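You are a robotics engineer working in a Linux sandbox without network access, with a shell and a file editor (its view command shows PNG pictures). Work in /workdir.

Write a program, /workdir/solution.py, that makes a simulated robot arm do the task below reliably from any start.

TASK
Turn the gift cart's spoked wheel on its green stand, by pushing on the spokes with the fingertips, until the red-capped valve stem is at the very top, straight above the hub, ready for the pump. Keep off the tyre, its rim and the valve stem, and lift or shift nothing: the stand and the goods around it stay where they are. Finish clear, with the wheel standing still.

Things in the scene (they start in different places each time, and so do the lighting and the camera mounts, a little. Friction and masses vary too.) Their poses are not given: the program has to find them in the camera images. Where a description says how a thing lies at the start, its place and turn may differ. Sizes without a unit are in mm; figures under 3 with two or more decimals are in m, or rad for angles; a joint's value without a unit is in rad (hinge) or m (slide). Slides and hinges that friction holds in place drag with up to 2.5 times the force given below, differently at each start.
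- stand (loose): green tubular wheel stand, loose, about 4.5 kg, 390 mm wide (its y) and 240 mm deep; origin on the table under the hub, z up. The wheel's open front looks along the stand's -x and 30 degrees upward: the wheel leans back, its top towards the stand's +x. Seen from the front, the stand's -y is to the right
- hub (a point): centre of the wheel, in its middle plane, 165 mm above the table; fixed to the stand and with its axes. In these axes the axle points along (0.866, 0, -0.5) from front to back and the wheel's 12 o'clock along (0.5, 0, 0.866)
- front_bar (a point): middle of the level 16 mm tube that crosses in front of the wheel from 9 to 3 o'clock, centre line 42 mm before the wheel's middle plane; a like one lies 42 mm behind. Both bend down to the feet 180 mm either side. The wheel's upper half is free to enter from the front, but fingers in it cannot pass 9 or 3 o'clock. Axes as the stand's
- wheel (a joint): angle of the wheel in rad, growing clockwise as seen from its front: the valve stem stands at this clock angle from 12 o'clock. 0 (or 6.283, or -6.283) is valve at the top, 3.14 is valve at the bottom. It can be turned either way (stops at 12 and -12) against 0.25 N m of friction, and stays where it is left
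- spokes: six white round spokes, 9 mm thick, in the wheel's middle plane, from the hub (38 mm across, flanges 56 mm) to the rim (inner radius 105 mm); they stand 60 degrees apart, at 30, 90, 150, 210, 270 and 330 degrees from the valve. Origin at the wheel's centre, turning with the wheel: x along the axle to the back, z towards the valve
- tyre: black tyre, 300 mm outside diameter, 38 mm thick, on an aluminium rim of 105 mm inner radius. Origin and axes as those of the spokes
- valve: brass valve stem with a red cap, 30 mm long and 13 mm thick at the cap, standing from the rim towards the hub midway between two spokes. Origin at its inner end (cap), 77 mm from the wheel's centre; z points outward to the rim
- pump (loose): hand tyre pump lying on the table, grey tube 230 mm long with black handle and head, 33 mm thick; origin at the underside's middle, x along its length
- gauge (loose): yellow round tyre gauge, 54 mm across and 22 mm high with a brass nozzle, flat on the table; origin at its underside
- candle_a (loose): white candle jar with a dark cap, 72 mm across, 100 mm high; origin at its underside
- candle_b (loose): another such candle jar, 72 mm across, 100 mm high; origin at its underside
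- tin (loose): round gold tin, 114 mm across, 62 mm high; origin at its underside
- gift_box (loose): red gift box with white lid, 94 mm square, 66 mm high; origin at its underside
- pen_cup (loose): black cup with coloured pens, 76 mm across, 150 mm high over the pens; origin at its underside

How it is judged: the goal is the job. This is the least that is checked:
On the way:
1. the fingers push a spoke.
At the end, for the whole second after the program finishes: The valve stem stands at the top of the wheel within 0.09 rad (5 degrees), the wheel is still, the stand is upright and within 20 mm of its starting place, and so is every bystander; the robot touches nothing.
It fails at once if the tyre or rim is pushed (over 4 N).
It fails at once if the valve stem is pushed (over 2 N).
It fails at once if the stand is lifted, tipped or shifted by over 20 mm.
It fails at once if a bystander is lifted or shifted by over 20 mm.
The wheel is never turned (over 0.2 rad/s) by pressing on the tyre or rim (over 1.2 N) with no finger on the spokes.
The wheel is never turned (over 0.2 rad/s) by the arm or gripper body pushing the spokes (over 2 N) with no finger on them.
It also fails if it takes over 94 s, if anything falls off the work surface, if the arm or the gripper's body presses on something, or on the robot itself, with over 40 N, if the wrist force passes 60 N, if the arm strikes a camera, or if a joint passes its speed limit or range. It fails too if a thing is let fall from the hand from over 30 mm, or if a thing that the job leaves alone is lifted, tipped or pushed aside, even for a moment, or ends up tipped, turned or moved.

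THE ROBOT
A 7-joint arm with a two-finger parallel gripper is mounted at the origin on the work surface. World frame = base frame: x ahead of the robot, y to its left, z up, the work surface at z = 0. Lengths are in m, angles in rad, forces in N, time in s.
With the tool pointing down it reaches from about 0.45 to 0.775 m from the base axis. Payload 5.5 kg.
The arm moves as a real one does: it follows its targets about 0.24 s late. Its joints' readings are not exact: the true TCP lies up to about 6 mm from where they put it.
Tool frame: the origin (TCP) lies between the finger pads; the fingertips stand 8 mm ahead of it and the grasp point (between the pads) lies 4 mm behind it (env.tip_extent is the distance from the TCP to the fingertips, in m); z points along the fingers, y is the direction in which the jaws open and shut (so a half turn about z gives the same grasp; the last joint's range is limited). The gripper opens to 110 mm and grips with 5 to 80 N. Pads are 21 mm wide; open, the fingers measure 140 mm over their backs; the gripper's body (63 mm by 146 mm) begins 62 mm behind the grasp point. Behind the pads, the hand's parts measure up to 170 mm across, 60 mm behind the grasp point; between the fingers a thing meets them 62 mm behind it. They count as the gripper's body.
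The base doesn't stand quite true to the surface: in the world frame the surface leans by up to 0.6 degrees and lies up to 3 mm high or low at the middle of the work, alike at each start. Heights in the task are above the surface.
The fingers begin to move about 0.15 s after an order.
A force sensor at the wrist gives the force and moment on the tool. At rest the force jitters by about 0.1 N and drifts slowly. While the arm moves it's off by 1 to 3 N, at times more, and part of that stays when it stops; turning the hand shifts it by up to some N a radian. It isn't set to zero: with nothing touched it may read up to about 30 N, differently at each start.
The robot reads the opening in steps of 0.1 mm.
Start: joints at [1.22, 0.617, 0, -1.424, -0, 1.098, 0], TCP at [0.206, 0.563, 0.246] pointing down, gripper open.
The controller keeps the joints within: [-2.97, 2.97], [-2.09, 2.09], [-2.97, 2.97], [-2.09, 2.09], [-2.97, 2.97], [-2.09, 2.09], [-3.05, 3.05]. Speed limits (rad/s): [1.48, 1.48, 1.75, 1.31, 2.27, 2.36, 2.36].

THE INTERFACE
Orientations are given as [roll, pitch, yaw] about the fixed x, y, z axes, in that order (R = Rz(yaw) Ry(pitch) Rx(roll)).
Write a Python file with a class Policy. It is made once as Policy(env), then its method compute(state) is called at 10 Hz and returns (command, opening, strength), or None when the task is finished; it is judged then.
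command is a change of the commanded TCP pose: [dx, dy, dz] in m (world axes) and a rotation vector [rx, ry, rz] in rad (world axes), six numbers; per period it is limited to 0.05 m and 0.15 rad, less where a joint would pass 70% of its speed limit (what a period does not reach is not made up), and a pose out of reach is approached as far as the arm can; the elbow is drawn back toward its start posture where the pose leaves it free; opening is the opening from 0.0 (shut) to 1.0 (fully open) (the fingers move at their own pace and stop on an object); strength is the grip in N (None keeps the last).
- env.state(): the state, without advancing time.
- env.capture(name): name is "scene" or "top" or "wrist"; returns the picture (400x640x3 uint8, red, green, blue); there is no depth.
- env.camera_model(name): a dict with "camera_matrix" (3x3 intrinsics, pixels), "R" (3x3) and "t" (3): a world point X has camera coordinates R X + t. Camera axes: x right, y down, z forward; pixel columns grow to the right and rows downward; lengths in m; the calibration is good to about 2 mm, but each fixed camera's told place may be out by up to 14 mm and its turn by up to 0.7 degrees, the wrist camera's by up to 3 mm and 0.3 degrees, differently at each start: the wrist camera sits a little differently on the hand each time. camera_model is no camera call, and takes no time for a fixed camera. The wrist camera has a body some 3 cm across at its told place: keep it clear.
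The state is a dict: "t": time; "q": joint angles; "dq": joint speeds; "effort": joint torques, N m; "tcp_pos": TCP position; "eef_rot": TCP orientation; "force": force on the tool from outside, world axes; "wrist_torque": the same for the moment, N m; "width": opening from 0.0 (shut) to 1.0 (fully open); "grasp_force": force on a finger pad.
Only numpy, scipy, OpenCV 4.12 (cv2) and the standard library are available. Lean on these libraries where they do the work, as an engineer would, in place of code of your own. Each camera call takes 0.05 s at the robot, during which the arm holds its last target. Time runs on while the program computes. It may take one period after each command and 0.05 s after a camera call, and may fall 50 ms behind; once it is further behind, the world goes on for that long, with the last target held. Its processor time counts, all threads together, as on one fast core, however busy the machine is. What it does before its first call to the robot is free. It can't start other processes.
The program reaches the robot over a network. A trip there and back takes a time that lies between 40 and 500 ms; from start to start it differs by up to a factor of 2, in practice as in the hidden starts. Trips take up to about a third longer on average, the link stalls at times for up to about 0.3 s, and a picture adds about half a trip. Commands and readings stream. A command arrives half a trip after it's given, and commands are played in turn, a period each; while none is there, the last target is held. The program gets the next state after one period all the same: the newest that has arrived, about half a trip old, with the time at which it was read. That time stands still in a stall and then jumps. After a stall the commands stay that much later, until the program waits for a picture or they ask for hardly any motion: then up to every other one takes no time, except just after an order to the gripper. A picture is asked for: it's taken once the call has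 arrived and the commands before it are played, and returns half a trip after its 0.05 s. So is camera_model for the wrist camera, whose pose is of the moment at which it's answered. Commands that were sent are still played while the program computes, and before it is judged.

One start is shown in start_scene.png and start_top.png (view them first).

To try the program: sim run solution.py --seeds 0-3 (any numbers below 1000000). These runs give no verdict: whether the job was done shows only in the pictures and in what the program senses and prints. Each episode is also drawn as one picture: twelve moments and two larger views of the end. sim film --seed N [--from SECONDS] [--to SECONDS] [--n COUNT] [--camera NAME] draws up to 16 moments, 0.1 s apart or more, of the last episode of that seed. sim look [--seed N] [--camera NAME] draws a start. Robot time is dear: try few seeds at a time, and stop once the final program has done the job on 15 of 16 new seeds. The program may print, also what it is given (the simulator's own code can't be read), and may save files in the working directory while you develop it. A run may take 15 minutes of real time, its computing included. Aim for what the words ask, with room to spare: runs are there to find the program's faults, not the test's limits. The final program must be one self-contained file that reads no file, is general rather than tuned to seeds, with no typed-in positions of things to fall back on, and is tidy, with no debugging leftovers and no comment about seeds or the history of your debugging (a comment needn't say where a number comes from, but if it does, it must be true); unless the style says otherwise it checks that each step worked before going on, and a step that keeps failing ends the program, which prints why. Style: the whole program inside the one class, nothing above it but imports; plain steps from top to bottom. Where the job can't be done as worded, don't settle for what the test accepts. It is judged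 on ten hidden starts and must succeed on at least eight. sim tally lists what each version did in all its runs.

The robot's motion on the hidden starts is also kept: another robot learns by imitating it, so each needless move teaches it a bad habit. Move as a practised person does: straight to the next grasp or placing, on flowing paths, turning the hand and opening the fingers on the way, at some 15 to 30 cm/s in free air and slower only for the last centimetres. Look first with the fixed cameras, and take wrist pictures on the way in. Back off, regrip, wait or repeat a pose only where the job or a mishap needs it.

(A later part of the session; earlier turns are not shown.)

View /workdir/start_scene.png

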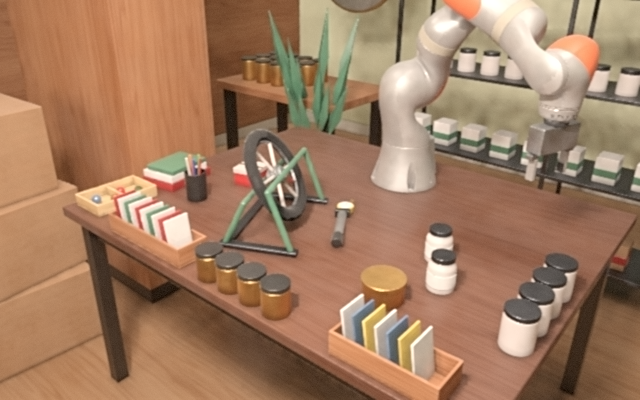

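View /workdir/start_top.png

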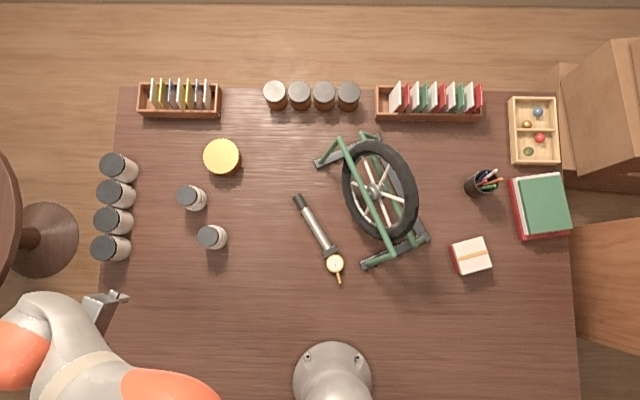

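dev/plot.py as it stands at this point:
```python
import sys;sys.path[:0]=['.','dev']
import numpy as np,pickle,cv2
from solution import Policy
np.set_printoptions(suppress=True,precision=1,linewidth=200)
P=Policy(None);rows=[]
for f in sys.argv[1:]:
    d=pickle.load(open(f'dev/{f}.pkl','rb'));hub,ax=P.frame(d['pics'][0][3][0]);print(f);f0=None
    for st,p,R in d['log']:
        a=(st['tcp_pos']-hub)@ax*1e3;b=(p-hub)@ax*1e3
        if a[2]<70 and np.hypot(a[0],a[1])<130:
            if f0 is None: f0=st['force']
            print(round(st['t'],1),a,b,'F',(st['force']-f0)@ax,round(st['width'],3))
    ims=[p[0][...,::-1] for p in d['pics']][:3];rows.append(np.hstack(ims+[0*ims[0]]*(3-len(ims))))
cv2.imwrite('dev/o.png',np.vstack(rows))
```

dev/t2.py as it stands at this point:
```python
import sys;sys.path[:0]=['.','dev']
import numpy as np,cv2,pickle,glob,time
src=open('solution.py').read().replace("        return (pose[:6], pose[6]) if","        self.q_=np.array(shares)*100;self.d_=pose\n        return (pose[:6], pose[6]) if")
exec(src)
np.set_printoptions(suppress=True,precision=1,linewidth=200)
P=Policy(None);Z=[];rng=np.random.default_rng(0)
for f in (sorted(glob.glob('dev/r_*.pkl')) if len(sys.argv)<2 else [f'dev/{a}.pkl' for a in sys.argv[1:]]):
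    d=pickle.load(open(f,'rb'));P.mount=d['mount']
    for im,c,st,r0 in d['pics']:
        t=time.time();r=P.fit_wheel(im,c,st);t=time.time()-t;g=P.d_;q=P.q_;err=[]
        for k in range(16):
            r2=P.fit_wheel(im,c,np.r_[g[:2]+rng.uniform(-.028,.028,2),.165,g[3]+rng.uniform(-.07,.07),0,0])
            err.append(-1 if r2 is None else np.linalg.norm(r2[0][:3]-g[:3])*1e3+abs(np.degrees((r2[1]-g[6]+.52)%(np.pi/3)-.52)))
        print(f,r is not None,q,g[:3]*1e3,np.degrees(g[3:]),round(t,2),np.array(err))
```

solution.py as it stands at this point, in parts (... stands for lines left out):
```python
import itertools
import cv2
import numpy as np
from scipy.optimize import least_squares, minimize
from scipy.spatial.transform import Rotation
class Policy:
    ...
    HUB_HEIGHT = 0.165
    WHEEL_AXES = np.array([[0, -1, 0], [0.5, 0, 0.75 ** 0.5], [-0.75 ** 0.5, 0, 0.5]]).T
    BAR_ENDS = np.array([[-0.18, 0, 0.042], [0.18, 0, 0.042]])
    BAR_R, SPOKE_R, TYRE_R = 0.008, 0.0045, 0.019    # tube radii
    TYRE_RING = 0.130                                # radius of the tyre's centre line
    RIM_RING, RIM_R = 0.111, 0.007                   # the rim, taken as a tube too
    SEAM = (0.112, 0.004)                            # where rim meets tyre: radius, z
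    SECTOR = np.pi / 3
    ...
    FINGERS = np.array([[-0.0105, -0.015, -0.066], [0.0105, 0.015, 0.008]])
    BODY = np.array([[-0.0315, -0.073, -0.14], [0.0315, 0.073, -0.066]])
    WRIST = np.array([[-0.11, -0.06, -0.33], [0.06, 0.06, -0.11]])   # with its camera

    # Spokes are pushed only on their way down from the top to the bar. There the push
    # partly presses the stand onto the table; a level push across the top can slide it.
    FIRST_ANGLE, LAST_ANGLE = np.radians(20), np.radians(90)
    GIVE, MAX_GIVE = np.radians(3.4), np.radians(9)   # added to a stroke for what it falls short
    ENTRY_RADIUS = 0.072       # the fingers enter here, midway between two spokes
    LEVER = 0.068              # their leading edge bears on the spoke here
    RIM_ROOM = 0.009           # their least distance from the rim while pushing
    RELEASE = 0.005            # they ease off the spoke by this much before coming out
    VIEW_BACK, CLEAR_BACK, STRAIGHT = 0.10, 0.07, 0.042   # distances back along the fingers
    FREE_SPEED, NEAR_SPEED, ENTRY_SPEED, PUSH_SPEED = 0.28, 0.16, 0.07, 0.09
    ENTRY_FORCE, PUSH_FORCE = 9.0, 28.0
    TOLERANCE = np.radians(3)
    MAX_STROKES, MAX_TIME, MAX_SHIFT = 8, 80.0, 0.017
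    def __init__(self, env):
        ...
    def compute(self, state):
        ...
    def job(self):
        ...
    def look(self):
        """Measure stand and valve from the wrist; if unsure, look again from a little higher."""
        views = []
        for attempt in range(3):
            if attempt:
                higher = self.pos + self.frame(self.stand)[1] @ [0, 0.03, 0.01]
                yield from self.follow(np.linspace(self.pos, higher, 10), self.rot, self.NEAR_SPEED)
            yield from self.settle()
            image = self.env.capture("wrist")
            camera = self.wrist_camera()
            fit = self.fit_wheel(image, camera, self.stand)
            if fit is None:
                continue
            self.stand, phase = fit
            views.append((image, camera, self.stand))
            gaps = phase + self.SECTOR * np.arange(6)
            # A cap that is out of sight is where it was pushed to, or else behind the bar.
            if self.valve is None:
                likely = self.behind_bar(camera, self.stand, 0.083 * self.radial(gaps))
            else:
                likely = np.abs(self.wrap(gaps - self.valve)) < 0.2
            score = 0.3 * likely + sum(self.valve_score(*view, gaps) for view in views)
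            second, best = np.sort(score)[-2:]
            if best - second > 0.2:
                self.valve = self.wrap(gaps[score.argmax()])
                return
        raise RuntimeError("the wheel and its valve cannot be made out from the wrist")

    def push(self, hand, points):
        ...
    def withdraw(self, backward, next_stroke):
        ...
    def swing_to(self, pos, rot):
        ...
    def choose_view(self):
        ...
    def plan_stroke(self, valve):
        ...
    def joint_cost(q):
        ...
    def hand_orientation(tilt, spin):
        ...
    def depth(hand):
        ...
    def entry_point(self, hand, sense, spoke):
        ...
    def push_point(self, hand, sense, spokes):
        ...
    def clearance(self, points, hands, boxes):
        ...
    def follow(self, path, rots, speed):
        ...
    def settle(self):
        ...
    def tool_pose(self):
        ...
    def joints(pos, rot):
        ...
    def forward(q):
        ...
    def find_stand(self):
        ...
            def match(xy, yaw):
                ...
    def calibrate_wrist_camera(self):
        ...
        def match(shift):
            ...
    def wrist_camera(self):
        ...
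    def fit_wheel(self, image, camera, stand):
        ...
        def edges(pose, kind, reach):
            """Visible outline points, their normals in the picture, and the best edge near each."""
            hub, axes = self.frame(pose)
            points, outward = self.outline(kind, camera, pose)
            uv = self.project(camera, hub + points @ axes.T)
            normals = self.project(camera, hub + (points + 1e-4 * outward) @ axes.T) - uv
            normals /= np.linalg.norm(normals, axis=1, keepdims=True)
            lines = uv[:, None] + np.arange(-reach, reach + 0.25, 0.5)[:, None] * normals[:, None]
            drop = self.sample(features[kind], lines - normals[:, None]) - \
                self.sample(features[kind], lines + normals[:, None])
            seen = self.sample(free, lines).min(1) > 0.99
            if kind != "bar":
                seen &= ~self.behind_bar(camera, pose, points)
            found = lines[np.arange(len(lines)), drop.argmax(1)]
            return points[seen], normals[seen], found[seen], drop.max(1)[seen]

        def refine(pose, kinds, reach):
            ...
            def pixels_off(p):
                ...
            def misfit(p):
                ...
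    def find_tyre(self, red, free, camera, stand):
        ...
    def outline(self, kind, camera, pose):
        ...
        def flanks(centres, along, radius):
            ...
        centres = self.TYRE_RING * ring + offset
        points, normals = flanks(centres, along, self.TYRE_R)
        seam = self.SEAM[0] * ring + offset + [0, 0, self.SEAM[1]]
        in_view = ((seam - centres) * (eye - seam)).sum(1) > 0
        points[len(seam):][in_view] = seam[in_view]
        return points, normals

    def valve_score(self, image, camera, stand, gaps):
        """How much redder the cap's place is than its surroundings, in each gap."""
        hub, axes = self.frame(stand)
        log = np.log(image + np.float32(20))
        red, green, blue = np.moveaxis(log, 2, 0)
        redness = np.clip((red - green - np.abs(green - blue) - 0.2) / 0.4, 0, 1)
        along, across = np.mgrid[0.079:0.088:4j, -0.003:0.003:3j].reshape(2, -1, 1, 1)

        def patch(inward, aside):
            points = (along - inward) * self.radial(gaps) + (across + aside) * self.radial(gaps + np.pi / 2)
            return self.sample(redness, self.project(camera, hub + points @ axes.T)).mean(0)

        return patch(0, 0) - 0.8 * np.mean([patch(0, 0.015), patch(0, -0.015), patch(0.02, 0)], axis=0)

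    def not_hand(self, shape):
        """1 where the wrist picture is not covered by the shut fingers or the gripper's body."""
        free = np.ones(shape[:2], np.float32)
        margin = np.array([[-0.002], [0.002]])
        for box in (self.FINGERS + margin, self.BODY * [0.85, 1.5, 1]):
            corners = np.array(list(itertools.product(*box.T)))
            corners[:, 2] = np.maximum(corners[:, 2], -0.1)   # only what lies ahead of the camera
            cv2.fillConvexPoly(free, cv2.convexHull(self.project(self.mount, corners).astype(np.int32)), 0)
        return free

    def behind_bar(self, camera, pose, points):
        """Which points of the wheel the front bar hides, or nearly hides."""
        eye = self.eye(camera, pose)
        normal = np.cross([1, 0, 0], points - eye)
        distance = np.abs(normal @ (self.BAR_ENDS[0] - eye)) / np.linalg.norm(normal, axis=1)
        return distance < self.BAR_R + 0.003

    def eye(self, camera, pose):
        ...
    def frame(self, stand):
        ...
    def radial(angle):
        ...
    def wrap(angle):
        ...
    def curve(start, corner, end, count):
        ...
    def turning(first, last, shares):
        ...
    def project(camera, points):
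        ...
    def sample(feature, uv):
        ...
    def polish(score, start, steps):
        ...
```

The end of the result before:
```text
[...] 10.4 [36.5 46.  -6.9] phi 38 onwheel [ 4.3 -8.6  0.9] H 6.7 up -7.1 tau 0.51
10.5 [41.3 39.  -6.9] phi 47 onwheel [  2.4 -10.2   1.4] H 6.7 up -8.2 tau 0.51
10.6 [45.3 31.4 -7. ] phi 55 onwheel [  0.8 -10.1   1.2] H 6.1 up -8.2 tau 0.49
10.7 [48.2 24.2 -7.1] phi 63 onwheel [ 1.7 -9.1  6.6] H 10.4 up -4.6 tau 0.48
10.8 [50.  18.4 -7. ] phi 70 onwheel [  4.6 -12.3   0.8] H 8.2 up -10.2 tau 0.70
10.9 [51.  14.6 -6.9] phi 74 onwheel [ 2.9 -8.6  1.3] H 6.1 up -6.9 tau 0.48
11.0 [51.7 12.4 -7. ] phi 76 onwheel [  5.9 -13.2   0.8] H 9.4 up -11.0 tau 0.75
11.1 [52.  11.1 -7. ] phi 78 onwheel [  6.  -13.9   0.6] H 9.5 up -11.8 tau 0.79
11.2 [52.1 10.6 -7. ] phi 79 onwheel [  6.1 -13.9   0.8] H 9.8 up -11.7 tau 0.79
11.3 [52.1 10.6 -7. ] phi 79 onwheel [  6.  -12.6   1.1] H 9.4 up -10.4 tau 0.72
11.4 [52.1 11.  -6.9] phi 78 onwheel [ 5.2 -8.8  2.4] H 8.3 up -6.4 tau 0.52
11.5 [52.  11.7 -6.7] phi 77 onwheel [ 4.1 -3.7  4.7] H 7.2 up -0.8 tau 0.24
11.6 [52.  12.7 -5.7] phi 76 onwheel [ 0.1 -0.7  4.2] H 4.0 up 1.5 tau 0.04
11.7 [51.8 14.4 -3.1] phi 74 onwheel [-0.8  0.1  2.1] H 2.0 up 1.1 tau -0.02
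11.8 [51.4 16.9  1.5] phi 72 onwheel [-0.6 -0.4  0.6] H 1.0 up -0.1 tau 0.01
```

```bash
cd /workdir; sed -i 's/np.radians(3.4), np.radians(9)   #/np.radians(3.4), np.radians(11)   #/' solution.py
cat solution.py dev/tail.py > dev/guard.py; cat >> dev/guard.py <<'E'
    PUSH_FORCE=4.5
    def withdraw(s,*a):
        s.PUSH_FORCE=28.;return (yield from super().withdraw(*a))
E
sim run dev/guard.py --seeds 301; sim run solution.py --seeds 400-407 | grep -v -e drawn -e printed
```

```text
seed 301: ran (18.62 s, 0.46 s of it while the program computed)
  peaks (forces smoothed over 0.04 s; joint_speed as a share of its limit): {'wrist_N': 12.9, 'joint_speed': 0.35}
  printed:
    coarse [ 0.553 -0.11   0.165  0.933] file r_552_53
    mount [-1.  -0.6 -0.1]
    t 4.9 fit [557.9 -95.8 164.2] [53.3  0.1 -0.1] 1.2 [0.  0.  0.  0.  0.8 0. ] lost 0.2 mm 0.0 deg
    push valve -118.8 tilt 27 spin 0 1 -> 79
    Met 13 N: coming out to look again.
    t 8.9 fit [557.7 -96.3 164. ] [53.  -0.1 -0. ] 16.7 [0. 0. 0. 0. 0. 0.] lost 0.3 mm 0.0 deg
    push valve -103.3 tilt 27 spin 0 18 -> 79
    t 13.2 fit [557.6 -96.4 164.3] [52.9 -0.1 -0. ] 59.8 [0.  0.  0.  0.  0.8 0. ] lost 0.3 mm 0.0 deg
    push valve -60.2 tilt 27 spin 0 -0 -> 79
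    t 17.3 fit [557.  -96.8 163.9] [53.1  0.  -0.1] -0.3 [0.6 0.  0.  0.  0.  0. ] lost 0.3 mm 0.0 deg
    Done in 3 strokes: the valve is -0.3 deg from the top, the stand 1 mm from where it was.
    q4min -100 q6 43..75 |q7| 85 |q3| 21
seed 301 drawn, picture: /workdir/pics/film_36_301.png
1 run
seed 400: ran (18.67 s, 0.63 s of it while the program computed)
  peaks (forces smoothed over 0.04 s; joint_speed as a share of its limit): {'wrist_N': 8.29, 'joint_speed': 0.26}
    Done in 3 strokes: the valve is -0.2 deg from the top, the stand 1 mm from where it was.
seed 401: ran (14.67 s, 0.47 s of it while the program computed)
  peaks (forces smoothed over 0.04 s; joint_speed as a share of its limit): {'wrist_N': 7.33, 'joint_speed': 0.3}
    Done in 2 strokes: the valve is 0.6 deg from the top, the stand 1 mm from where it was.
seed 402: ran (14.87 s, 0.6 s of it while the program computed)
  peaks (forces smoothed over 0.04 s; joint_speed as a share of its limit): {'wrist_N': 12.55, 'joint_speed': 0.3}
    Done in 2 strokes: the valve is 0.4 deg from the top, the stand 1 mm from where it was.
seed 403: ran (23.28 s, 0.69 s of it while the program computed)
  peaks (forces smoothed over 0.04 s; joint_speed as a share of its limit): {'wrist_N': 8.84, 'joint_speed': 0.31}
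    Done in 4 strokes: the valve is -0.2 deg from the top, the stand 1 mm from where it was.
seed 404: ran (19.66 s, 0.47 s of it while the program computed)
  peaks (forces smoothed over 0.04 s; joint_speed as a share of its limit): {'wrist_N': 11.35, 'joint_speed': 0.35}
    Done in 3 strokes: the valve is -0.0 deg from the top, the stand 1 mm from where it was.
seed 405: ran (18.54 s, 0.43 s of it while the program computed)
  peaks (forces smoothed over 0.04 s; joint_speed as a share of its limit): {'wrist_N': 12.29, 'joint_speed': 0.3}
    Done in 3 strokes: the valve is 0.1 deg from the top, the stand 1 mm from where it was.
seed 406: ran (7.82 s, 0.51 s of it while the program computed)
  peaks (forces smoothed over 0.04 s; joint_speed as a share of its limit): {'wrist_N': 1.06, 'joint_speed': 0.23}
    Stopped: the wheel and its valve cannot be made out from the wrist
seed 407: ran (14.45 s, 0.43 s of it while the program computed)
  peaks (forces smoothed over 0.04 s; joint_speed as a share of its limit): {'wrist_N': 7.79, 'joint_speed': 0.34}
    Done in 2 strokes: the valve is -1.0 deg from the top, the stand 1 mm from where it was.
8 run
```

```bash
cd /workdir; cat solution.py dev/tail.py > dev/try.py; sim run dev/try.py --seeds 406 | tee dev/l.txt; f=$(grep -o 'r_[0-9]*_[-0-9]*' dev/l.txt); OMP_NUM_THREADS=1 python3 dev/t2.py $f; python3 dev/plot.py $f >/dev/null 2>&1 || python3 -c "
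import pickle,cv2,numpy as np
d=pickle.load(open('dev/$f.pkl','rb'));cv2.imwrite('dev/o.png',np.hstack([p[0][...,::-1] for p in d['pics']]))"
```

View /workdir/dev/o.png

```text
seed 406: ran (7.56 s, 0.25 s of it while the program computed)
  peaks (forces smoothed over 0.04 s; joint_speed as a share of its limit): {'wrist_N': 1.06, 'joint_speed': 0.23}
  printed:
    coarse [ 0.554 -0.036  0.165 -2.055] file r_553_-117
    mount [ 1.2  2.  -0.5]
    t 4.0 fit [561.1 -33.3 165.4] [-117.9    0.1   -0.1] 17.5 [0.  0.  0.  0.  0.3 0.7] lost 0.3 mm 0.0 deg
    t 5.0 fit [561.  -33.  165.6] [-117.9    0.1    0. ] 17.5 [0. 0. 0. 0. 0. 0.] lost 0.2 mm 0.0 deg
    t 6.2 fit [560.9 -33.1 165.5] [-117.8    0.1   -0. ] 17.6 [-0.1  0.   0.   0.   0.   0. ] lost 0.2 mm 0.0 deg
    Stopped: the wheel and its valve cannot be made out from the wrist
    q4min -82 q6 63..91 |q7| 52 |q3| 15
seed 406 drawn, picture: /workdir/pics/film_45_406.png
1 run
dev/r_553_-117.pkl True [81.1 88.6 96.3] [561.1 -33.3 165.4] [-117.9    0.1   -0.1   17.5] 0.2 [0. 0. 0. 0. 0. 0. 0. 0. 0. 0. 0. 0. 0. 0. 0. 0.]
dev/r_553_-117.pkl True [ 83.9 100.   92.7] [561.  -33.  165.6] [-117.9    0.1    0.    17.5] 0.32 [0.  0.1 0.  0.1 0.  0.  0.  0.  0.  0.  0.1 0.  0.  0.  0.1 0. ]
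dev/r_553_-117.pkl True [78.6 98.9 98.3] [560.9 -33.1 165.5] [-117.8    0.1   -0.    17.6] 0.2 [0.1 0.1 0.1 0.1 0.  0.  0.1 0.1 0.  0.  0.  0.  0.1 0.1 0.  0. ]
```

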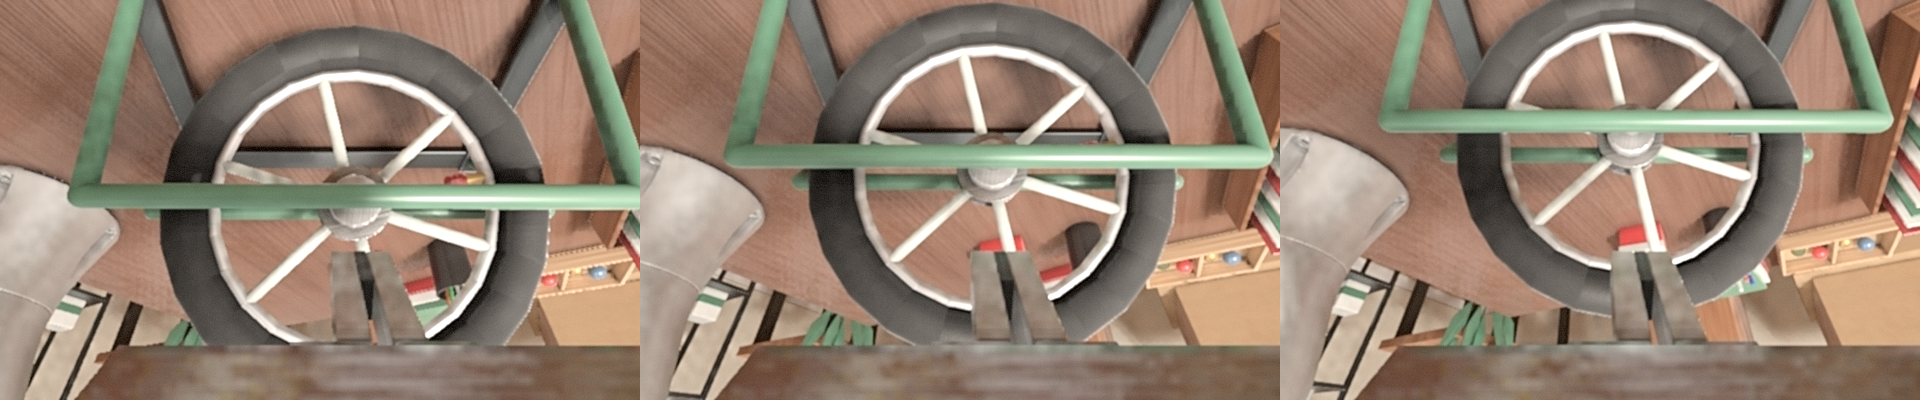

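```bash
cd /workdir; python3 - <<'E'
s=open('solution.py').read()
def rep(a,b):
    global s
    assert s.count(a)==1,a
    s=s.replace(a,b)
def between(a,b,new):
    global s
    i=s.index(a);j=s.index(b,i);s=s[:i]+new+s[j:]
between("    def valve_score","    def not_hand",'''    def valve_score(self, image, camera, stand, gaps):
        """How much each gap looks like a lone red cap on a brass stem, 0 to 1; NaN if hidden."""
        hub, axes = self.frame(stand)
        red, green, blue = cv2.split(np.log(image + np.float32(20)))
        redness = np.clip((red - green - np.abs(green - blue) - 0.15) / 0.3, 0, 1)
        brass = np.clip((np.minimum(green - blue, 2 * green - red - blue + 0.15) - 0.15) / 0.15, 0, 1)
        free = self.not_hand(image.shape)
        along, across = np.mgrid[-0.004:0.004:5j, -0.003:0.003:5j].reshape(2, -1, 1, 1)

        def patch(feature, radius, aside=0.0):
            points = (radius + along) * self.radial(gaps) + (aside + across) * self.radial(gaps + np.pi / 2)
            uv = self.project(camera, hub + points @ axes.T)
            seen = self.sample(free, uv) * ~self.behind_bar(camera, stand, points, 0.001)
            mean = (self.sample(feature, uv) * seen).sum(0) / (seen.sum(0) + 1e-6)
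            return np.where(seen.mean(0) > 0.25, mean, np.nan)

        around = np.nan_to_num([patch(redness, 0.083, 0.014), patch(redness, 0.083, -0.014),
                                patch(redness, 0.064)]).max(0)
        stem = np.nan_to_num(patch(brass, 0.097), nan=0.3)
        return patch(redness, 0.083) * (1 - 0.5 * around) * np.minimum(1, 0.3 + stem)

''')
rep("def behind_bar(self, camera, pose, points):","def behind_bar(self, camera, pose, points, margin):")
rep("hides, or nearly hides.","hides, or comes within margin of hiding.")
rep("np.linalg.norm(normal, axis=1)\n        return distance < self.BAR_R + 0.003","np.linalg.norm(normal, axis=-1)\n        return distance < self.BAR_R + margin")
rep("self.behind_bar(camera, pose, points)\n","self.behind_bar(camera, pose, points, 0.003)\n")
between("            # A cap that is out of sight","            second, best",'''            # The cap must show in every view of its gap. If it shows nowhere, it is where it
            # was pushed to, or else behind the bar.
            score = np.fmin.reduce([self.valve_score(*view, gaps) for view in views])
            if self.valve is None:
                likely = np.isnan(score) & self.behind_bar(camera, self.stand, 0.083 * self.radial(gaps), 0.003)
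            else:
                likely = np.abs(self.wrap(gaps - self.valve)) < 0.2
            score = np.nan_to_num(score) + 0.3 * likely
''')
open('solution.py','w').write(s)
E
cat > dev/t5.py <<'E'
import sys;sys.path[:0]=['.','dev']
import numpy as np,cv2,pickle,glob
exec(open('solution.py').read().replace("        return patch(redness, 0.083) *","        self.x=(patch(redness,.083),around,patch(brass,.097))\n        return patch(redness, 0.083) *"))
np.set_printoptions(suppress=True,precision=2,linewidth=200)
P=Policy(None)
for f in sorted(glob.glob('dev/r_*.pkl')):
    d=pickle.load(open(f,'rb'));P.mount=d['mount']
    for im,c,st,r in d['pics']:
        if r is None: continue
        g=r[1]+np.arange(6)*np.pi/3;s=P.valve_score(im,c,r[0],g)
        print(f[4:-4],s,*['| %d: cap %.2f ar %.2f br %.2f'%(np.degrees(P.wrap(g[i])),*[x[i] for x in P.x]) for i in range(6) if P.x[0][i]>.1])
E
python3 dev/t5.py
```

```text
r_480_153 [0.    nan 0.   0.66  nan 0.  ] | -150: cap 1.00 ar 0.00 br 0.36
r_480_153 [ 0.  0.  0.  0. nan  0.]
r_480_153 [0.6 0.  0.  0.  0.  0. ] | 0: cap 1.00 ar 0.00 br nan
r_495_59 [0.   0.   0.   0.45 0.   0.  ] | -145: cap 1.00 ar 0.00 br 0.15
r_495_59 [ 0.  0.  0.  0. nan  0.]
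r_495_59 [0.   0.   0.   0.   0.   0.95] | -2: cap 1.00 ar 0.00 br 0.65
r_542_156 [ nan 0.   0.   0.59 0.   0.  ] | -170: cap 1.00 ar 0.00 br 0.29
r_542_156 [ 0.  0.  0.  0. nan  0.]
r_542_156 [ nan 0.01 0.   0.   0.   0.51] | -1: cap 1.00 ar 0.00 br 0.21
r_544_38 [0.    nan 0.   0.67 0.    nan] | -140: cap 1.00 ar 0.00 br 0.37
r_544_38 [0.   0.   0.   0.   0.69 0.  ] | -120: cap 0.98 ar 0.00 br 0.40
r_544_38 [0.  0.  0.  0.  0.  0.8] | -60: cap 0.80 ar 0.00 br 0.71
r_544_38 [0.54  nan 0.   0.   0.   0.  ] | 0: cap 0.72 ar 0.00 br 0.46
r_552_53 [ nan 0.   0.   0.   0.47 0.  ] | -118: cap 1.00 ar 0.00 br 0.17
r_552_53 [ 0.  0.  0.  0. nan  0.]
r_552_53 [0.   0.   0.   0.   0.77 0.  ] | -60: cap 0.99 ar 0.00 br 0.48
r_552_53 [0.51 0.   0.   0.   0.   0.  ] | 0: cap 0.85 ar 0.00 br nan
r_553_-117 [0.   0.   0.   0.   0.68 0.33] | -102: cap 0.81 ar 0.00 br 0.55 | -42: cap 0.85 ar 0.06 br 0.10
r_553_-117 [ 0.  0.  0.  0. nan  0.]
r_553_-117 [ 0.  0.  0.  0. nan  0.]
r_575_-9 [0.   0.   0.65 0.   0.   0.  ] | 120: cap 1.00 ar 0.00 br 0.35
r_575_-9 [0.69 0.   0.   0.   0.    nan] | 2: cap 1.00 ar 0.61 br 0.80
r_575_-9 [ 1.  0.  0.  0.  0. nan] | 1: cap 1.00 ar 0.00 br 0.75
r_586_-164 [0.    nan 0.59 0.   0.    nan] | 166: cap 1.00 ar 0.00 br 0.29
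r_586_-164 [0.   0.   0.74 0.   0.   0.  ] | 121: cap 1.00 ar 0.00 br 0.44
r_586_-164 [0.   0.91 0.   0.   0.   0.  ] | 61: cap 0.91 ar 0.00 br 0.80
r_586_-164 [nan  0.  0.  0.  0. nan]
r_593_111 [0.   0.36 0.   0.   0.    nan] | 112: cap 0.60 ar 0.00 br 0.30
r_593_111 [0.6  0.   0.01 0.   0.01  nan] | 0: cap 0.98 ar 0.00 br 0.31
r_601_-89 [0.   0.   0.   0.73 0.   0.  ] | -164: cap 1.00 ar 0.00 br 0.43
r_601_-89 [0.  0.  0.  0.  0.7 0. ] | -119: cap 1.00 ar 0.00 br 0.40
r_601_-89 [0.   0.   0.   0.   0.   0.71] | -59: cap 0.71 ar 0.00 br 0.73
r_601_-89 [0.49 0.   0.   0.   0.   0.  ] | 0: cap 0.81 ar 0.00 br nan
r_602_-89 [0.   0.   0.   0.72 0.   0.  ] | -164: cap 1.00 ar 0.00 br 0.43
r_602_-89 [ 0.  0.  0.  0. nan  0.]
r_602_-89 [ nan 0.   0.   0.   0.   0.78] | -1: cap 0.78 ar 0.00 br 0.70
r_604_-51 [0.19  nan 0.76 0.    nan  nan] | 28: cap 0.38 ar 0.00 br 0.19 | 148: cap 1.00 ar 0.00 br 0.46
r_604_-51 [ 0. nan  0.  0.  0.  0.]
r_604_-51 [0.9  0.   0.02 0.   0.01  nan] | 0: cap 0.99 ar 0.00 br 0.61
r_604_14 [ nan 0.   0.   0.65 0.   0.  ] | -167: cap 1.00 ar 0.00 br 0.35
r_604_14 [ 0.  0.  0.  0. nan  0.]
r_604_14 [ nan 0.01 0.   0.   0.   0.49] | -1: cap 0.81 ar 0.00 br nan
r_628_-9 [0.   0.76 0.   0.   0.    nan] | 115: cap 1.00 ar 0.00 br 0.46
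r_628_-9 [0.97 0.   0.   0.   0.    nan] | 2: cap 0.97 ar 0.00 br 0.73
r_681_4 [0.   0.   0.   0.   0.53  nan] | -101: cap 0.97 ar 0.00 br 0.25
r_681_4 [0.   0.   0.   0.   0.74 0.  ] | -65: cap 1.00 ar 0.00 br 0.44
r_681_4 [nan  0.  0.  0.  0.  0.]
```

```bash
cd /workdir; python3 - <<'E'
s=open('solution.py').read()
def rep(a,b):
    global s
    assert s.count(a)==1,a
    s=s.replace(a,b)
rep('''                likely = np.isnan(score) & self.behind_bar(camera, self.stand, 0.083 * self.radial(gaps), 0.003)
''','''                caps = 0.083 * self.radial(gaps)
                likely = np.all([self.behind_bar(*view[1:], caps, 0.003) for view in views], axis=0)
''')
rep("np.mgrid[-0.004:0.004:5j, -0.003:0.003:5j]","np.mgrid[-0.003:0.003:5j, -1:1:5j]")
rep("def patch(feature, radius, aside=0.0):\n            points = (radius + along) * self.radial(gaps) + (aside + across) * self.radial(gaps + np.pi / 2)",
"def patch(feature, radius, aside=0.0, half_width=0.0035):\n            points = (radius + along) * self.radial(gaps) + \\\n                (aside + half_width * across) * self.radial(gaps + np.pi / 2)")
rep("patch(brass, 0.097)","patch(brass, 0.097, half_width=0.0015)")
rep("brass = np.clip((np.minimum(green - blue, 2 * green - red - blue + 0.15) - 0.15) / 0.15, 0, 1)","brass = np.clip((2 * green - red - blue) / 0.12, 0, 1) * np.clip((green - blue) / 0.2, 0, 1)")
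rep("np.minimum(1, 0.3 + stem)","np.minimum(1, 0.25 + stem)")
open('solution.py','w').write(s)
E
sed -i 's/patch(brass,.097)/patch(brass,.097,0,.0015)/' dev/t5.py; python3 dev/t5.py | grep cap | cut -c1-150
```

```text
r_480_153 [0.    nan 0.   0.77  nan 0.  ] | -150: cap 1.00 ar 0.00 br 0.52
r_480_153 [0.55 0.   0.   0.   0.   0.  ] | 0: cap 1.00 ar 0.00 br nan
r_495_59 [0.   0.   0.   0.46 0.   0.  ] | -145: cap 1.00 ar 0.00 br 0.21
r_495_59 [0. 0. 0. 0. 0. 1.] | -2: cap 1.00 ar 0.00 br 0.96
r_542_156 [ nan 0.   0.   0.64 0.   0.  ] | -170: cap 1.00 ar 0.00 br 0.39
r_542_156 [ nan 0.01 0.   0.   0.   0.55] | -1: cap 1.00 ar 0.00 br nan
r_544_38 [0.    nan 0.   0.74 0.    nan] | -140: cap 1.00 ar 0.00 br 0.50
r_544_38 [0.   0.   0.   0.   0.71 0.  ] | -120: cap 0.99 ar 0.00 br 0.47
r_544_38 [0.  0.  0.  0.  0.  0.8] | -60: cap 0.80 ar 0.00 br 0.94
r_544_38 [0.74  nan 0.   0.   0.   0.  ] | 0: cap 0.74 ar 0.00 br 0.95
r_552_53 [ nan 0.   0.   0.   0.51 0.  ] | -118: cap 1.00 ar 0.00 br 0.26
r_552_53 [0.   0.   0.   0.   0.99 0.  ] | -60: cap 1.00 ar 0.00 br 0.75
r_552_53 [0.48 0.   0.   0.   0.   0.  ] | 0: cap 0.88 ar 0.00 br nan
r_553_-117 [0.   0.   0.   0.   0.82 0.7 ] | -102: cap 0.82 ar 0.00 br 0.77 | -42: cap 0.92 ar 0.07 br 0.54
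r_575_-9 [0.   0.   0.72 0.   0.   0.  ] | 120: cap 1.00 ar 0.00 br 0.47
r_575_-9 [0.71 0.   0.   0.   0.    nan] | 2: cap 1.00 ar 0.59 br 0.98
r_575_-9 [ 1.  0.  0.  0.  0. nan] | 1: cap 1.00 ar 0.01 br 0.97
r_586_-164 [0.    nan 0.62 0.   0.    nan] | 166: cap 1.00 ar 0.00 br 0.37
r_586_-164 [0.   0.   0.76 0.   0.   0.  ] | 121: cap 1.00 ar 0.00 br 0.51
r_586_-164 [0.   0.93 0.   0.   0.   0.  ] | 61: cap 0.93 ar 0.00 br 1.00
r_593_111 [0.   0.57 0.   0.   0.    nan] | 112: cap 0.57 ar 0.00 br 0.79
r_593_111 [0.97 0.   0.01 0.   0.01  nan] | 0: cap 0.98 ar 0.00 br 0.74
r_601_-89 [0.   0.   0.   0.85 0.   0.  ] | -164: cap 1.00 ar 0.00 br 0.60
r_601_-89 [0.   0.   0.   0.   0.76 0.  ] | -119: cap 1.00 ar 0.00 br 0.51
r_601_-89 [0.   0.   0.   0.   0.   0.71] | -59: cap 0.71 ar 0.00 br 0.99
r_601_-89 [0.44 0.   0.   0.   0.   0.  ] | 0: cap 0.80 ar 0.00 br nan
r_602_-89 [0.   0.   0.   0.86 0.   0.  ] | -164: cap 1.00 ar 0.00 br 0.61
r_602_-89 [ nan 0.   0.   0.   0.   0.77] | -1: cap 0.77 ar 0.00 br 1.00
r_604_-51 [0.25  nan 0.82 0.    nan  nan] | 28: cap 0.42 ar 0.00 br 0.34 | 148: cap 1.00 ar 0.00 br 0.57
r_604_-51 [1.   0.   0.02 0.   0.01  nan] | 0: cap 1.00 ar 0.00 br 0.76
r_604_14 [ nan 0.   0.   0.76 0.   0.  ] | -167: cap 1.00 ar 0.00 br 0.51
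r_604_14 [ nan 0.   0.   0.   0.   0.46] | -1: cap 0.84 ar 0.00 br nan
r_628_-9 [0.   0.92 0.   0.   0.    nan] | 115: cap 1.00 ar 0.00 br 0.67
r_628_-9 [ 1.  0.  0.  0.  0. nan] | 2: cap 1.00 ar 0.00 br 0.87
r_681_4 [0.   0.   0.   0.   0.67  nan] | -101: cap 0.98 ar 0.00 br 0.43
r_681_4 [0.   0.   0.   0.   0.91 0.  ] | -65: cap 1.00 ar 0.00 br 0.66
```

```bash
cd /workdir; cat > dev/t6.py <<'E'
exec(open('dev/t5.py').read().split('for f in')[0]);T=[]
for f in sorted(glob.glob('dev/r_*.pkl')):
    d=pickle.load(open(f,'rb'));P.mount=d['mount']
    for im,c,st,r in d['pics'][:1]:
        if r is None: continue
        g=r[1]+np.arange(6)*np.pi/3;s=P.valve_score(im,c,r[0],g);hub,ax=P.frame(r[0])
        for i in range(6):
            if P.x[0][i]>.1:
                a,b=np.mgrid[.06:.112:.0002,-.02:.02:.0002];pts=a[...,None]*P.radial(g[i])+b[...,None]*P.radial(g[i]+np.pi/2)
                z=cv2.remap(im,P.project(c,hub+pts@ax.T).astype(np.float32),None,1);T.append(z[...,::-1])
                print(f,int(np.degrees(g[i])),[z[int((k-60)*5),95:105].mean(0).round().astype(int).tolist() for k in (83,94,97,100)])
T+=[0*T[0]]*(-len(T)%8);cv2.imwrite('dev/o.png',np.vstack([np.hstack(T[k:k+8]) for k in range(0,len(T),8)]))
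E
python3 dev/t6.py
```

View /workdir/dev/o.png

```text
dev/r_480_153.pkl 209 [[199, 80, 72], [169, 91, 67], [173, 127, 83], [166, 125, 78]]
dev/r_542_156.pkl 189 [[235, 106, 100], [211, 103, 86], [178, 126, 87], [180, 143, 96]]
dev/r_544_38.pkl 219 [[253, 138, 132], [234, 138, 114], [234, 190, 142], [223, 187, 136]]
dev/r_552_53.pkl 241 [[175, 84, 78], [160, 97, 79], [137, 103, 75], [133, 105, 74]]
dev/r_553_-117.pkl 257 [[179, 127, 114], [235, 180, 139], [232, 189, 134], [212, 171, 119]]
dev/r_553_-117.pkl 317 [[189, 75, 70], [110, 101, 92], [103, 108, 91], [129, 139, 112]]
dev/r_575_-9.pkl 120 [[217, 90, 85], [209, 107, 88], [180, 130, 88], [190, 152, 102]]
dev/r_586_-164.pkl 166 [[254, 126, 119], [237, 117, 100], [194, 134, 94], [183, 144, 96]]
dev/r_593_111.pkl 112 [[249, 168, 162], [252, 244, 208], [252, 246, 205], [253, 248, 204]]
dev/r_601_-89.pkl 195 [[255, 133, 128], [252, 166, 133], [253, 209, 152], [251, 207, 147]]
dev/r_602_-89.pkl 195 [[255, 135, 129], [254, 168, 135], [253, 208, 150], [251, 208, 148]]
dev/r_604_-51.pkl 28 [[119, 56, 46], [191, 164, 133], [190, 157, 123], [201, 170, 137]]
dev/r_604_-51.pkl 148 [[254, 114, 110], [228, 132, 105], [204, 162, 115], [204, 170, 119]]
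dev/r_604_14.pkl 192 [[205, 105, 99], [170, 94, 71], [155, 115, 77], [154, 121, 79]]
dev/r_628_-9.pkl 115 [[165, 68, 63], [137, 82, 59], [133, 103, 66], [144, 116, 76]]
dev/r_681_4.pkl 258 [[230, 116, 110], [187, 112, 88], [190, 150, 107], [187, 148, 104]]
```

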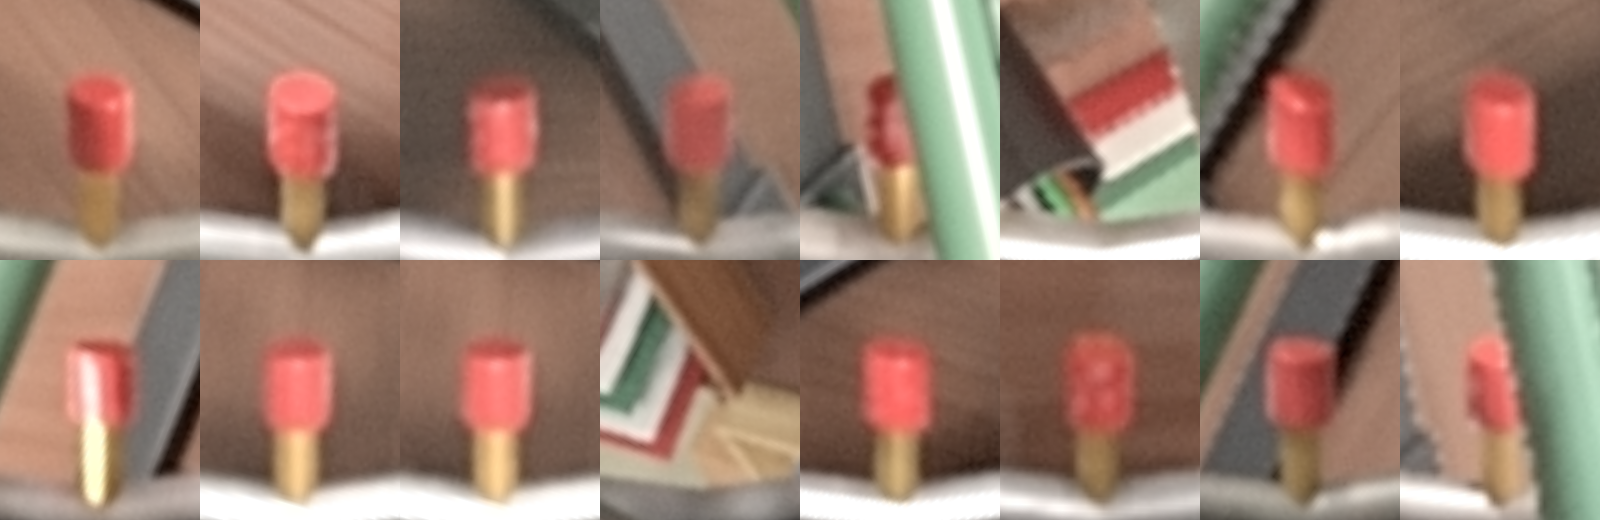

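```bash
cd /workdir; python3 - <<'E'
s=open('solution.py').read()
def rep(a,b):
    global s
    assert s.count(a)==1,a
    s=s.replace(a,b)
def between(a,b,new):
    global s
    i=s.index(a);j=s.index(b,i);s=s[:i]+new+s[j:]
between("        brass = np.clip","    def not_hand",'''        brass = np.clip((green - blue - 0.1) / 0.15, 0, 1) * (red > green) * (red - green < 1.3 * (green - blue))
        free = self.not_hand(image.shape)

        def patch(feature, radii, sides):
            along, across = np.reshape(np.meshgrid(np.linspace(*radii, 7), np.linspace(*sides, 5)), (2, -1, 1, 1))
            points = along * self.radial(gaps) + across * self.radial(gaps + np.pi / 2)
            uv = self.project(camera, hub + points @ axes.T)
            seen = self.sample(free, uv) * ~self.behind_bar(camera, stand, points, 0.001)
            mean = (self.sample(feature, uv) * seen).sum(0) / (seen.sum(0) + 1e-6)
            return np.where(seen.mean(0) > 0.25, mean, np.nan)

        cap = patch(redness, (0.078, 0.091), (-0.004, 0.004))
        stem = np.nan_to_num(patch(brass, (0.097, 0.102), (-0.002, 0.002)), nan=0.4)
        around = np.nan_to_num([patch(redness, (0.074, 0.091), (0.009, 0.014)),
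                                patch(redness, (0.074, 0.091), (-0.014, -0.009)),
                                patch(redness, (0.063, 0.07), (-0.004, 0.004))]).max(0)
        return cap * (1 - 0.5 * around) * np.minimum(1, 0.3 + stem)

''')
rep("        brass = np.clip((green - blue - 0.1) / 0.15, 0, 1) * (red > green) * (red - green < 1.3 * (green - blue))","        yellowish = (red > green) & (red - green < 1.3 * (green - blue))\n        brass = np.clip((green - blue - 0.1) / 0.15, 0, 1) * yellowish")
rep("            along, across = np.reshape(np.meshgrid(np.linspace(*radii, 7), np.linspace(*sides, 5)), (2, -1, 1, 1))","            grid = np.meshgrid(np.linspace(*radii, 7), np.linspace(*sides, 5))\n            along, across = np.reshape(grid, (2, -1, 1, 1))")
open('solution.py','w').write(s)
t=open('dev/t5.py').read().split('\n');t[2]='exec(open("solution.py").read().replace("        return cap * (1","        self.x=(cap,around,stem)\\n        return cap * (1"))'
open('dev/t5.py','w').write('\n'.join(t))
E
python3 dev/t5.py | grep cap | cut -c1-150
```

```text
r_480_153 [ 0. nan  0.  1. nan  0.] | -150: cap 1.00 ar 0.00 br 1.00
r_480_153 [0.69 0.   0.   0.   0.   0.  ] | 0: cap 0.98 ar 0.00 br 0.40
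r_495_59 [0. 0. 0. 1. 0. 0.] | -145: cap 1.00 ar 0.00 br 0.88
r_495_59 [0.   0.   0.   0.   0.   0.91] | -2: cap 0.91 ar 0.00 br 1.00
r_542_156 [ nan 0.   0.   0.99 0.   0.  ] | -170: cap 1.00 ar 0.01 br 0.99
r_542_156 [ nan 0.01 0.   0.   0.   0.69] | -1: cap 0.98 ar 0.00 br 0.40
r_544_38 [0.    nan 0.   0.99 0.    nan] | -140: cap 0.99 ar 0.00 br 1.00
r_544_38 [0.   0.   0.   0.   0.96 0.  ] | -120: cap 0.96 ar 0.00 br 1.00
r_544_38 [0.   0.   0.   0.   0.   0.82] | -60: cap 0.82 ar 0.00 br 1.00
r_544_38 [0.54  nan 0.   0.   0.   0.  ] | 0: cap 0.77 ar 0.00 br 0.40
r_552_53 [ nan 0.   0.   0.   0.99 0.  ] | -118: cap 0.99 ar 0.00 br 0.96
r_552_53 [0.   0.   0.   0.   0.96 0.  ] | -60: cap 0.96 ar 0.00 br 1.00
r_552_53 [0.57 0.   0.   0.   0.   0.  ] | 0: cap 0.82 ar 0.00 br 0.40
r_553_-117 [0.   0.   0.   0.   0.89 0.31] | -102: cap 0.89 ar 0.00 br 1.00 | -42: cap 0.61 ar 0.15 br 0.25
r_575_-9 [0.   0.   0.99 0.   0.   0.  ] | 120: cap 1.00 ar 0.01 br 1.00
r_575_-9 [0.7 0.  0.  0.  0.  nan] | 2: cap 0.98 ar 0.57 br 1.00
r_575_-9 [0.93 0.   0.   0.   0.    nan] | 1: cap 0.96 ar 0.06 br 1.00
r_586_-164 [0.   0.   0.99 0.   0.    nan] | 166: cap 1.00 ar 0.02 br 0.97
r_586_-164 [0. 0. 1. 0. 0. 0.] | 121: cap 1.00 ar 0.01 br 0.99
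r_586_-164 [0.   0.91 0.   0.   0.   0.  ] | 61: cap 0.91 ar 0.00 br 1.00
r_593_111 [0.   0.42 0.   0.01 0.    nan] | 112: cap 0.61 ar 0.00 br 0.40
r_593_111 [0.67 0.   0.01 0.   0.01  nan] | 0: cap 0.96 ar 0.00 br 0.40
r_601_-89 [0.   0.   0.   0.99 0.   0.  ] | -164: cap 1.00 ar 0.01 br 1.00
r_601_-89 [0. 0. 0. 0. 1. 0.] | -119: cap 1.00 ar 0.00 br 1.00
r_601_-89 [0.   0.   0.   0.   0.   0.65] | -59: cap 0.77 ar 0.00 br 0.55
r_601_-89 [0.56 0.   0.   0.   0.   0.  ] | 0: cap 0.81 ar 0.00 br 0.40
r_602_-89 [0.   0.   0.   0.98 0.   0.  ] | -164: cap 0.99 ar 0.02 br 1.00
r_602_-89 [0.   0.   0.   0.   0.   0.72] | -1: cap 0.80 ar 0.01 br 0.60
r_604_-51 [0.26  nan 0.98 0.    nan  nan] | 28: cap 0.28 ar 0.00 br 0.63 | 148: cap 1.00 ar 0.04 br 1.00
r_604_-51 [0.64 0.02 0.01 0.   0.01  nan] | 0: cap 0.94 ar 0.06 br 0.40
r_604_14 [ nan 0.   0.   0.99 0.   0.  ] | -167: cap 1.00 ar 0.02 br 1.00
r_604_14 [0.   0.01 0.   0.   0.   0.56] | -1: cap 0.80 ar 0.00 br 0.40
r_628_-9 [0.01 0.98 0.   0.   0.    nan] | 115: cap 1.00 ar 0.04 br 1.00
r_628_-9 [0.88 0.   0.   0.   0.01  nan] | 2: cap 0.88 ar 0.00 br 1.00
r_681_4 [0.   0.   0.   0.   0.97  nan] | -101: cap 0.97 ar 0.00 br 0.99
r_681_4 [0.   0.   0.   0.   0.98 0.  ] | -65: cap 0.98 ar 0.00 br 1.00
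```

```bash
cd /workdir; python3 - <<'E'
s=open('solution.py').read()
def between(a,b,new):
    global s
    i=s.index(a);j=s.index(b,i);s=s[:i]+new+s[j:]
between("            if self.valve is None:\n","            second, best",'''            if self.valve is None:
                caps = 0.084 * self.radial(gaps)
                likely = 0.35 * np.all([self.behind_bar(*view[1:], caps, 0.003) for view in views], axis=0)
            else:
                likely = 0.55 * ((np.abs(self.wrap(gaps - self.valve)) < 0.2) & ~(score < 0.05))
            score = np.nan_to_num(score) + likely
''')
open('solution.py','w').write(s)
E
awk 'length>112' solution.py; sim run solution.py --seeds 406,500-507 | grep -v -e drawn -e printed
```

```text
seed 406: ran (14.13 s, 0.35 s of it while the program computed)
  peaks (forces smoothed over 0.04 s; joint_speed as a share of its limit): {'wrist_N': 13.52, 'joint_speed': 0.32}
    Done in 2 strokes: the valve is -0.5 deg from the top, the stand 1 mm from where it was.
seed 500: ran (19.45 s, 0.55 s of it while the program computed)
  peaks (forces smoothed over 0.04 s; joint_speed as a share of its limit): {'wrist_N': 15.12, 'joint_speed': 0.3}
    Done in 3 strokes: the valve is 0.0 deg from the top, the stand 2 mm from where it was.
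seed 501: ran (19.21 s, 0.55 s of it while the program computed)
  peaks (forces smoothed over 0.04 s; joint_speed as a share of its limit): {'wrist_N': 12.14, 'joint_speed': 0.36}
    Done in 3 strokes: the valve is 0.1 deg from the top, the stand 2 mm from where it was.
seed 502: ran (20.2 s, 0.42 s of it while the program computed)
  peaks (forces smoothed over 0.04 s; joint_speed as a share of its limit): {'wrist_N': 12.74, 'joint_speed': 0.33}
    Done in 3 strokes: the valve is -0.1 deg from the top, the stand 3 mm from where it was.
seed 503: ran (14.92 s, 0.41 s of it while the program computed)
  peaks (forces smoothed over 0.04 s; joint_speed as a share of its limit): {'wrist_N': 12.68, 'joint_speed': 0.31}
    Done in 2 strokes: the valve is 0.2 deg from the top, the stand 2 mm from where it was.
seed 504: ran (15.06 s, 0.33 s of it while the program computed)
  peaks (forces smoothed over 0.04 s; joint_speed as a share of its limit): {'wrist_N': 16.01, 'joint_speed': 0.28}
    Done in 2 strokes: the valve is -0.2 deg from the top, the stand 2 mm from where it was.
seed 505: ran (14.41 s, 0.48 s of it while the program computed)
  peaks (forces smoothed over 0.04 s; joint_speed as a share of its limit): {'wrist_N': 7.69, 'joint_speed': 0.23}
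    Done in 2 strokes: the valve is 0.2 deg from the top, the stand 1 mm from where it was.
seed 506: ran (18.97 s, 0.35 s of it while the program computed)
  peaks (forces smoothed over 0.04 s; joint_speed as a share of its limit): {'wrist_N': 7.89, 'joint_speed': 0.52}
    Done in 3 strokes: the valve is -0.2 deg from the top, the stand 1 mm from where it was.
seed 507: ran (14.53 s, 0.28 s of it while the program computed)
  peaks (forces smoothed over 0.04 s; joint_speed as a share of its limit): {'wrist_N': 8.0, 'joint_speed': 0.23}
    Done in 2 strokes: the valve is -0.2 deg from the top, the stand 1 mm from where it was.
9 run
```

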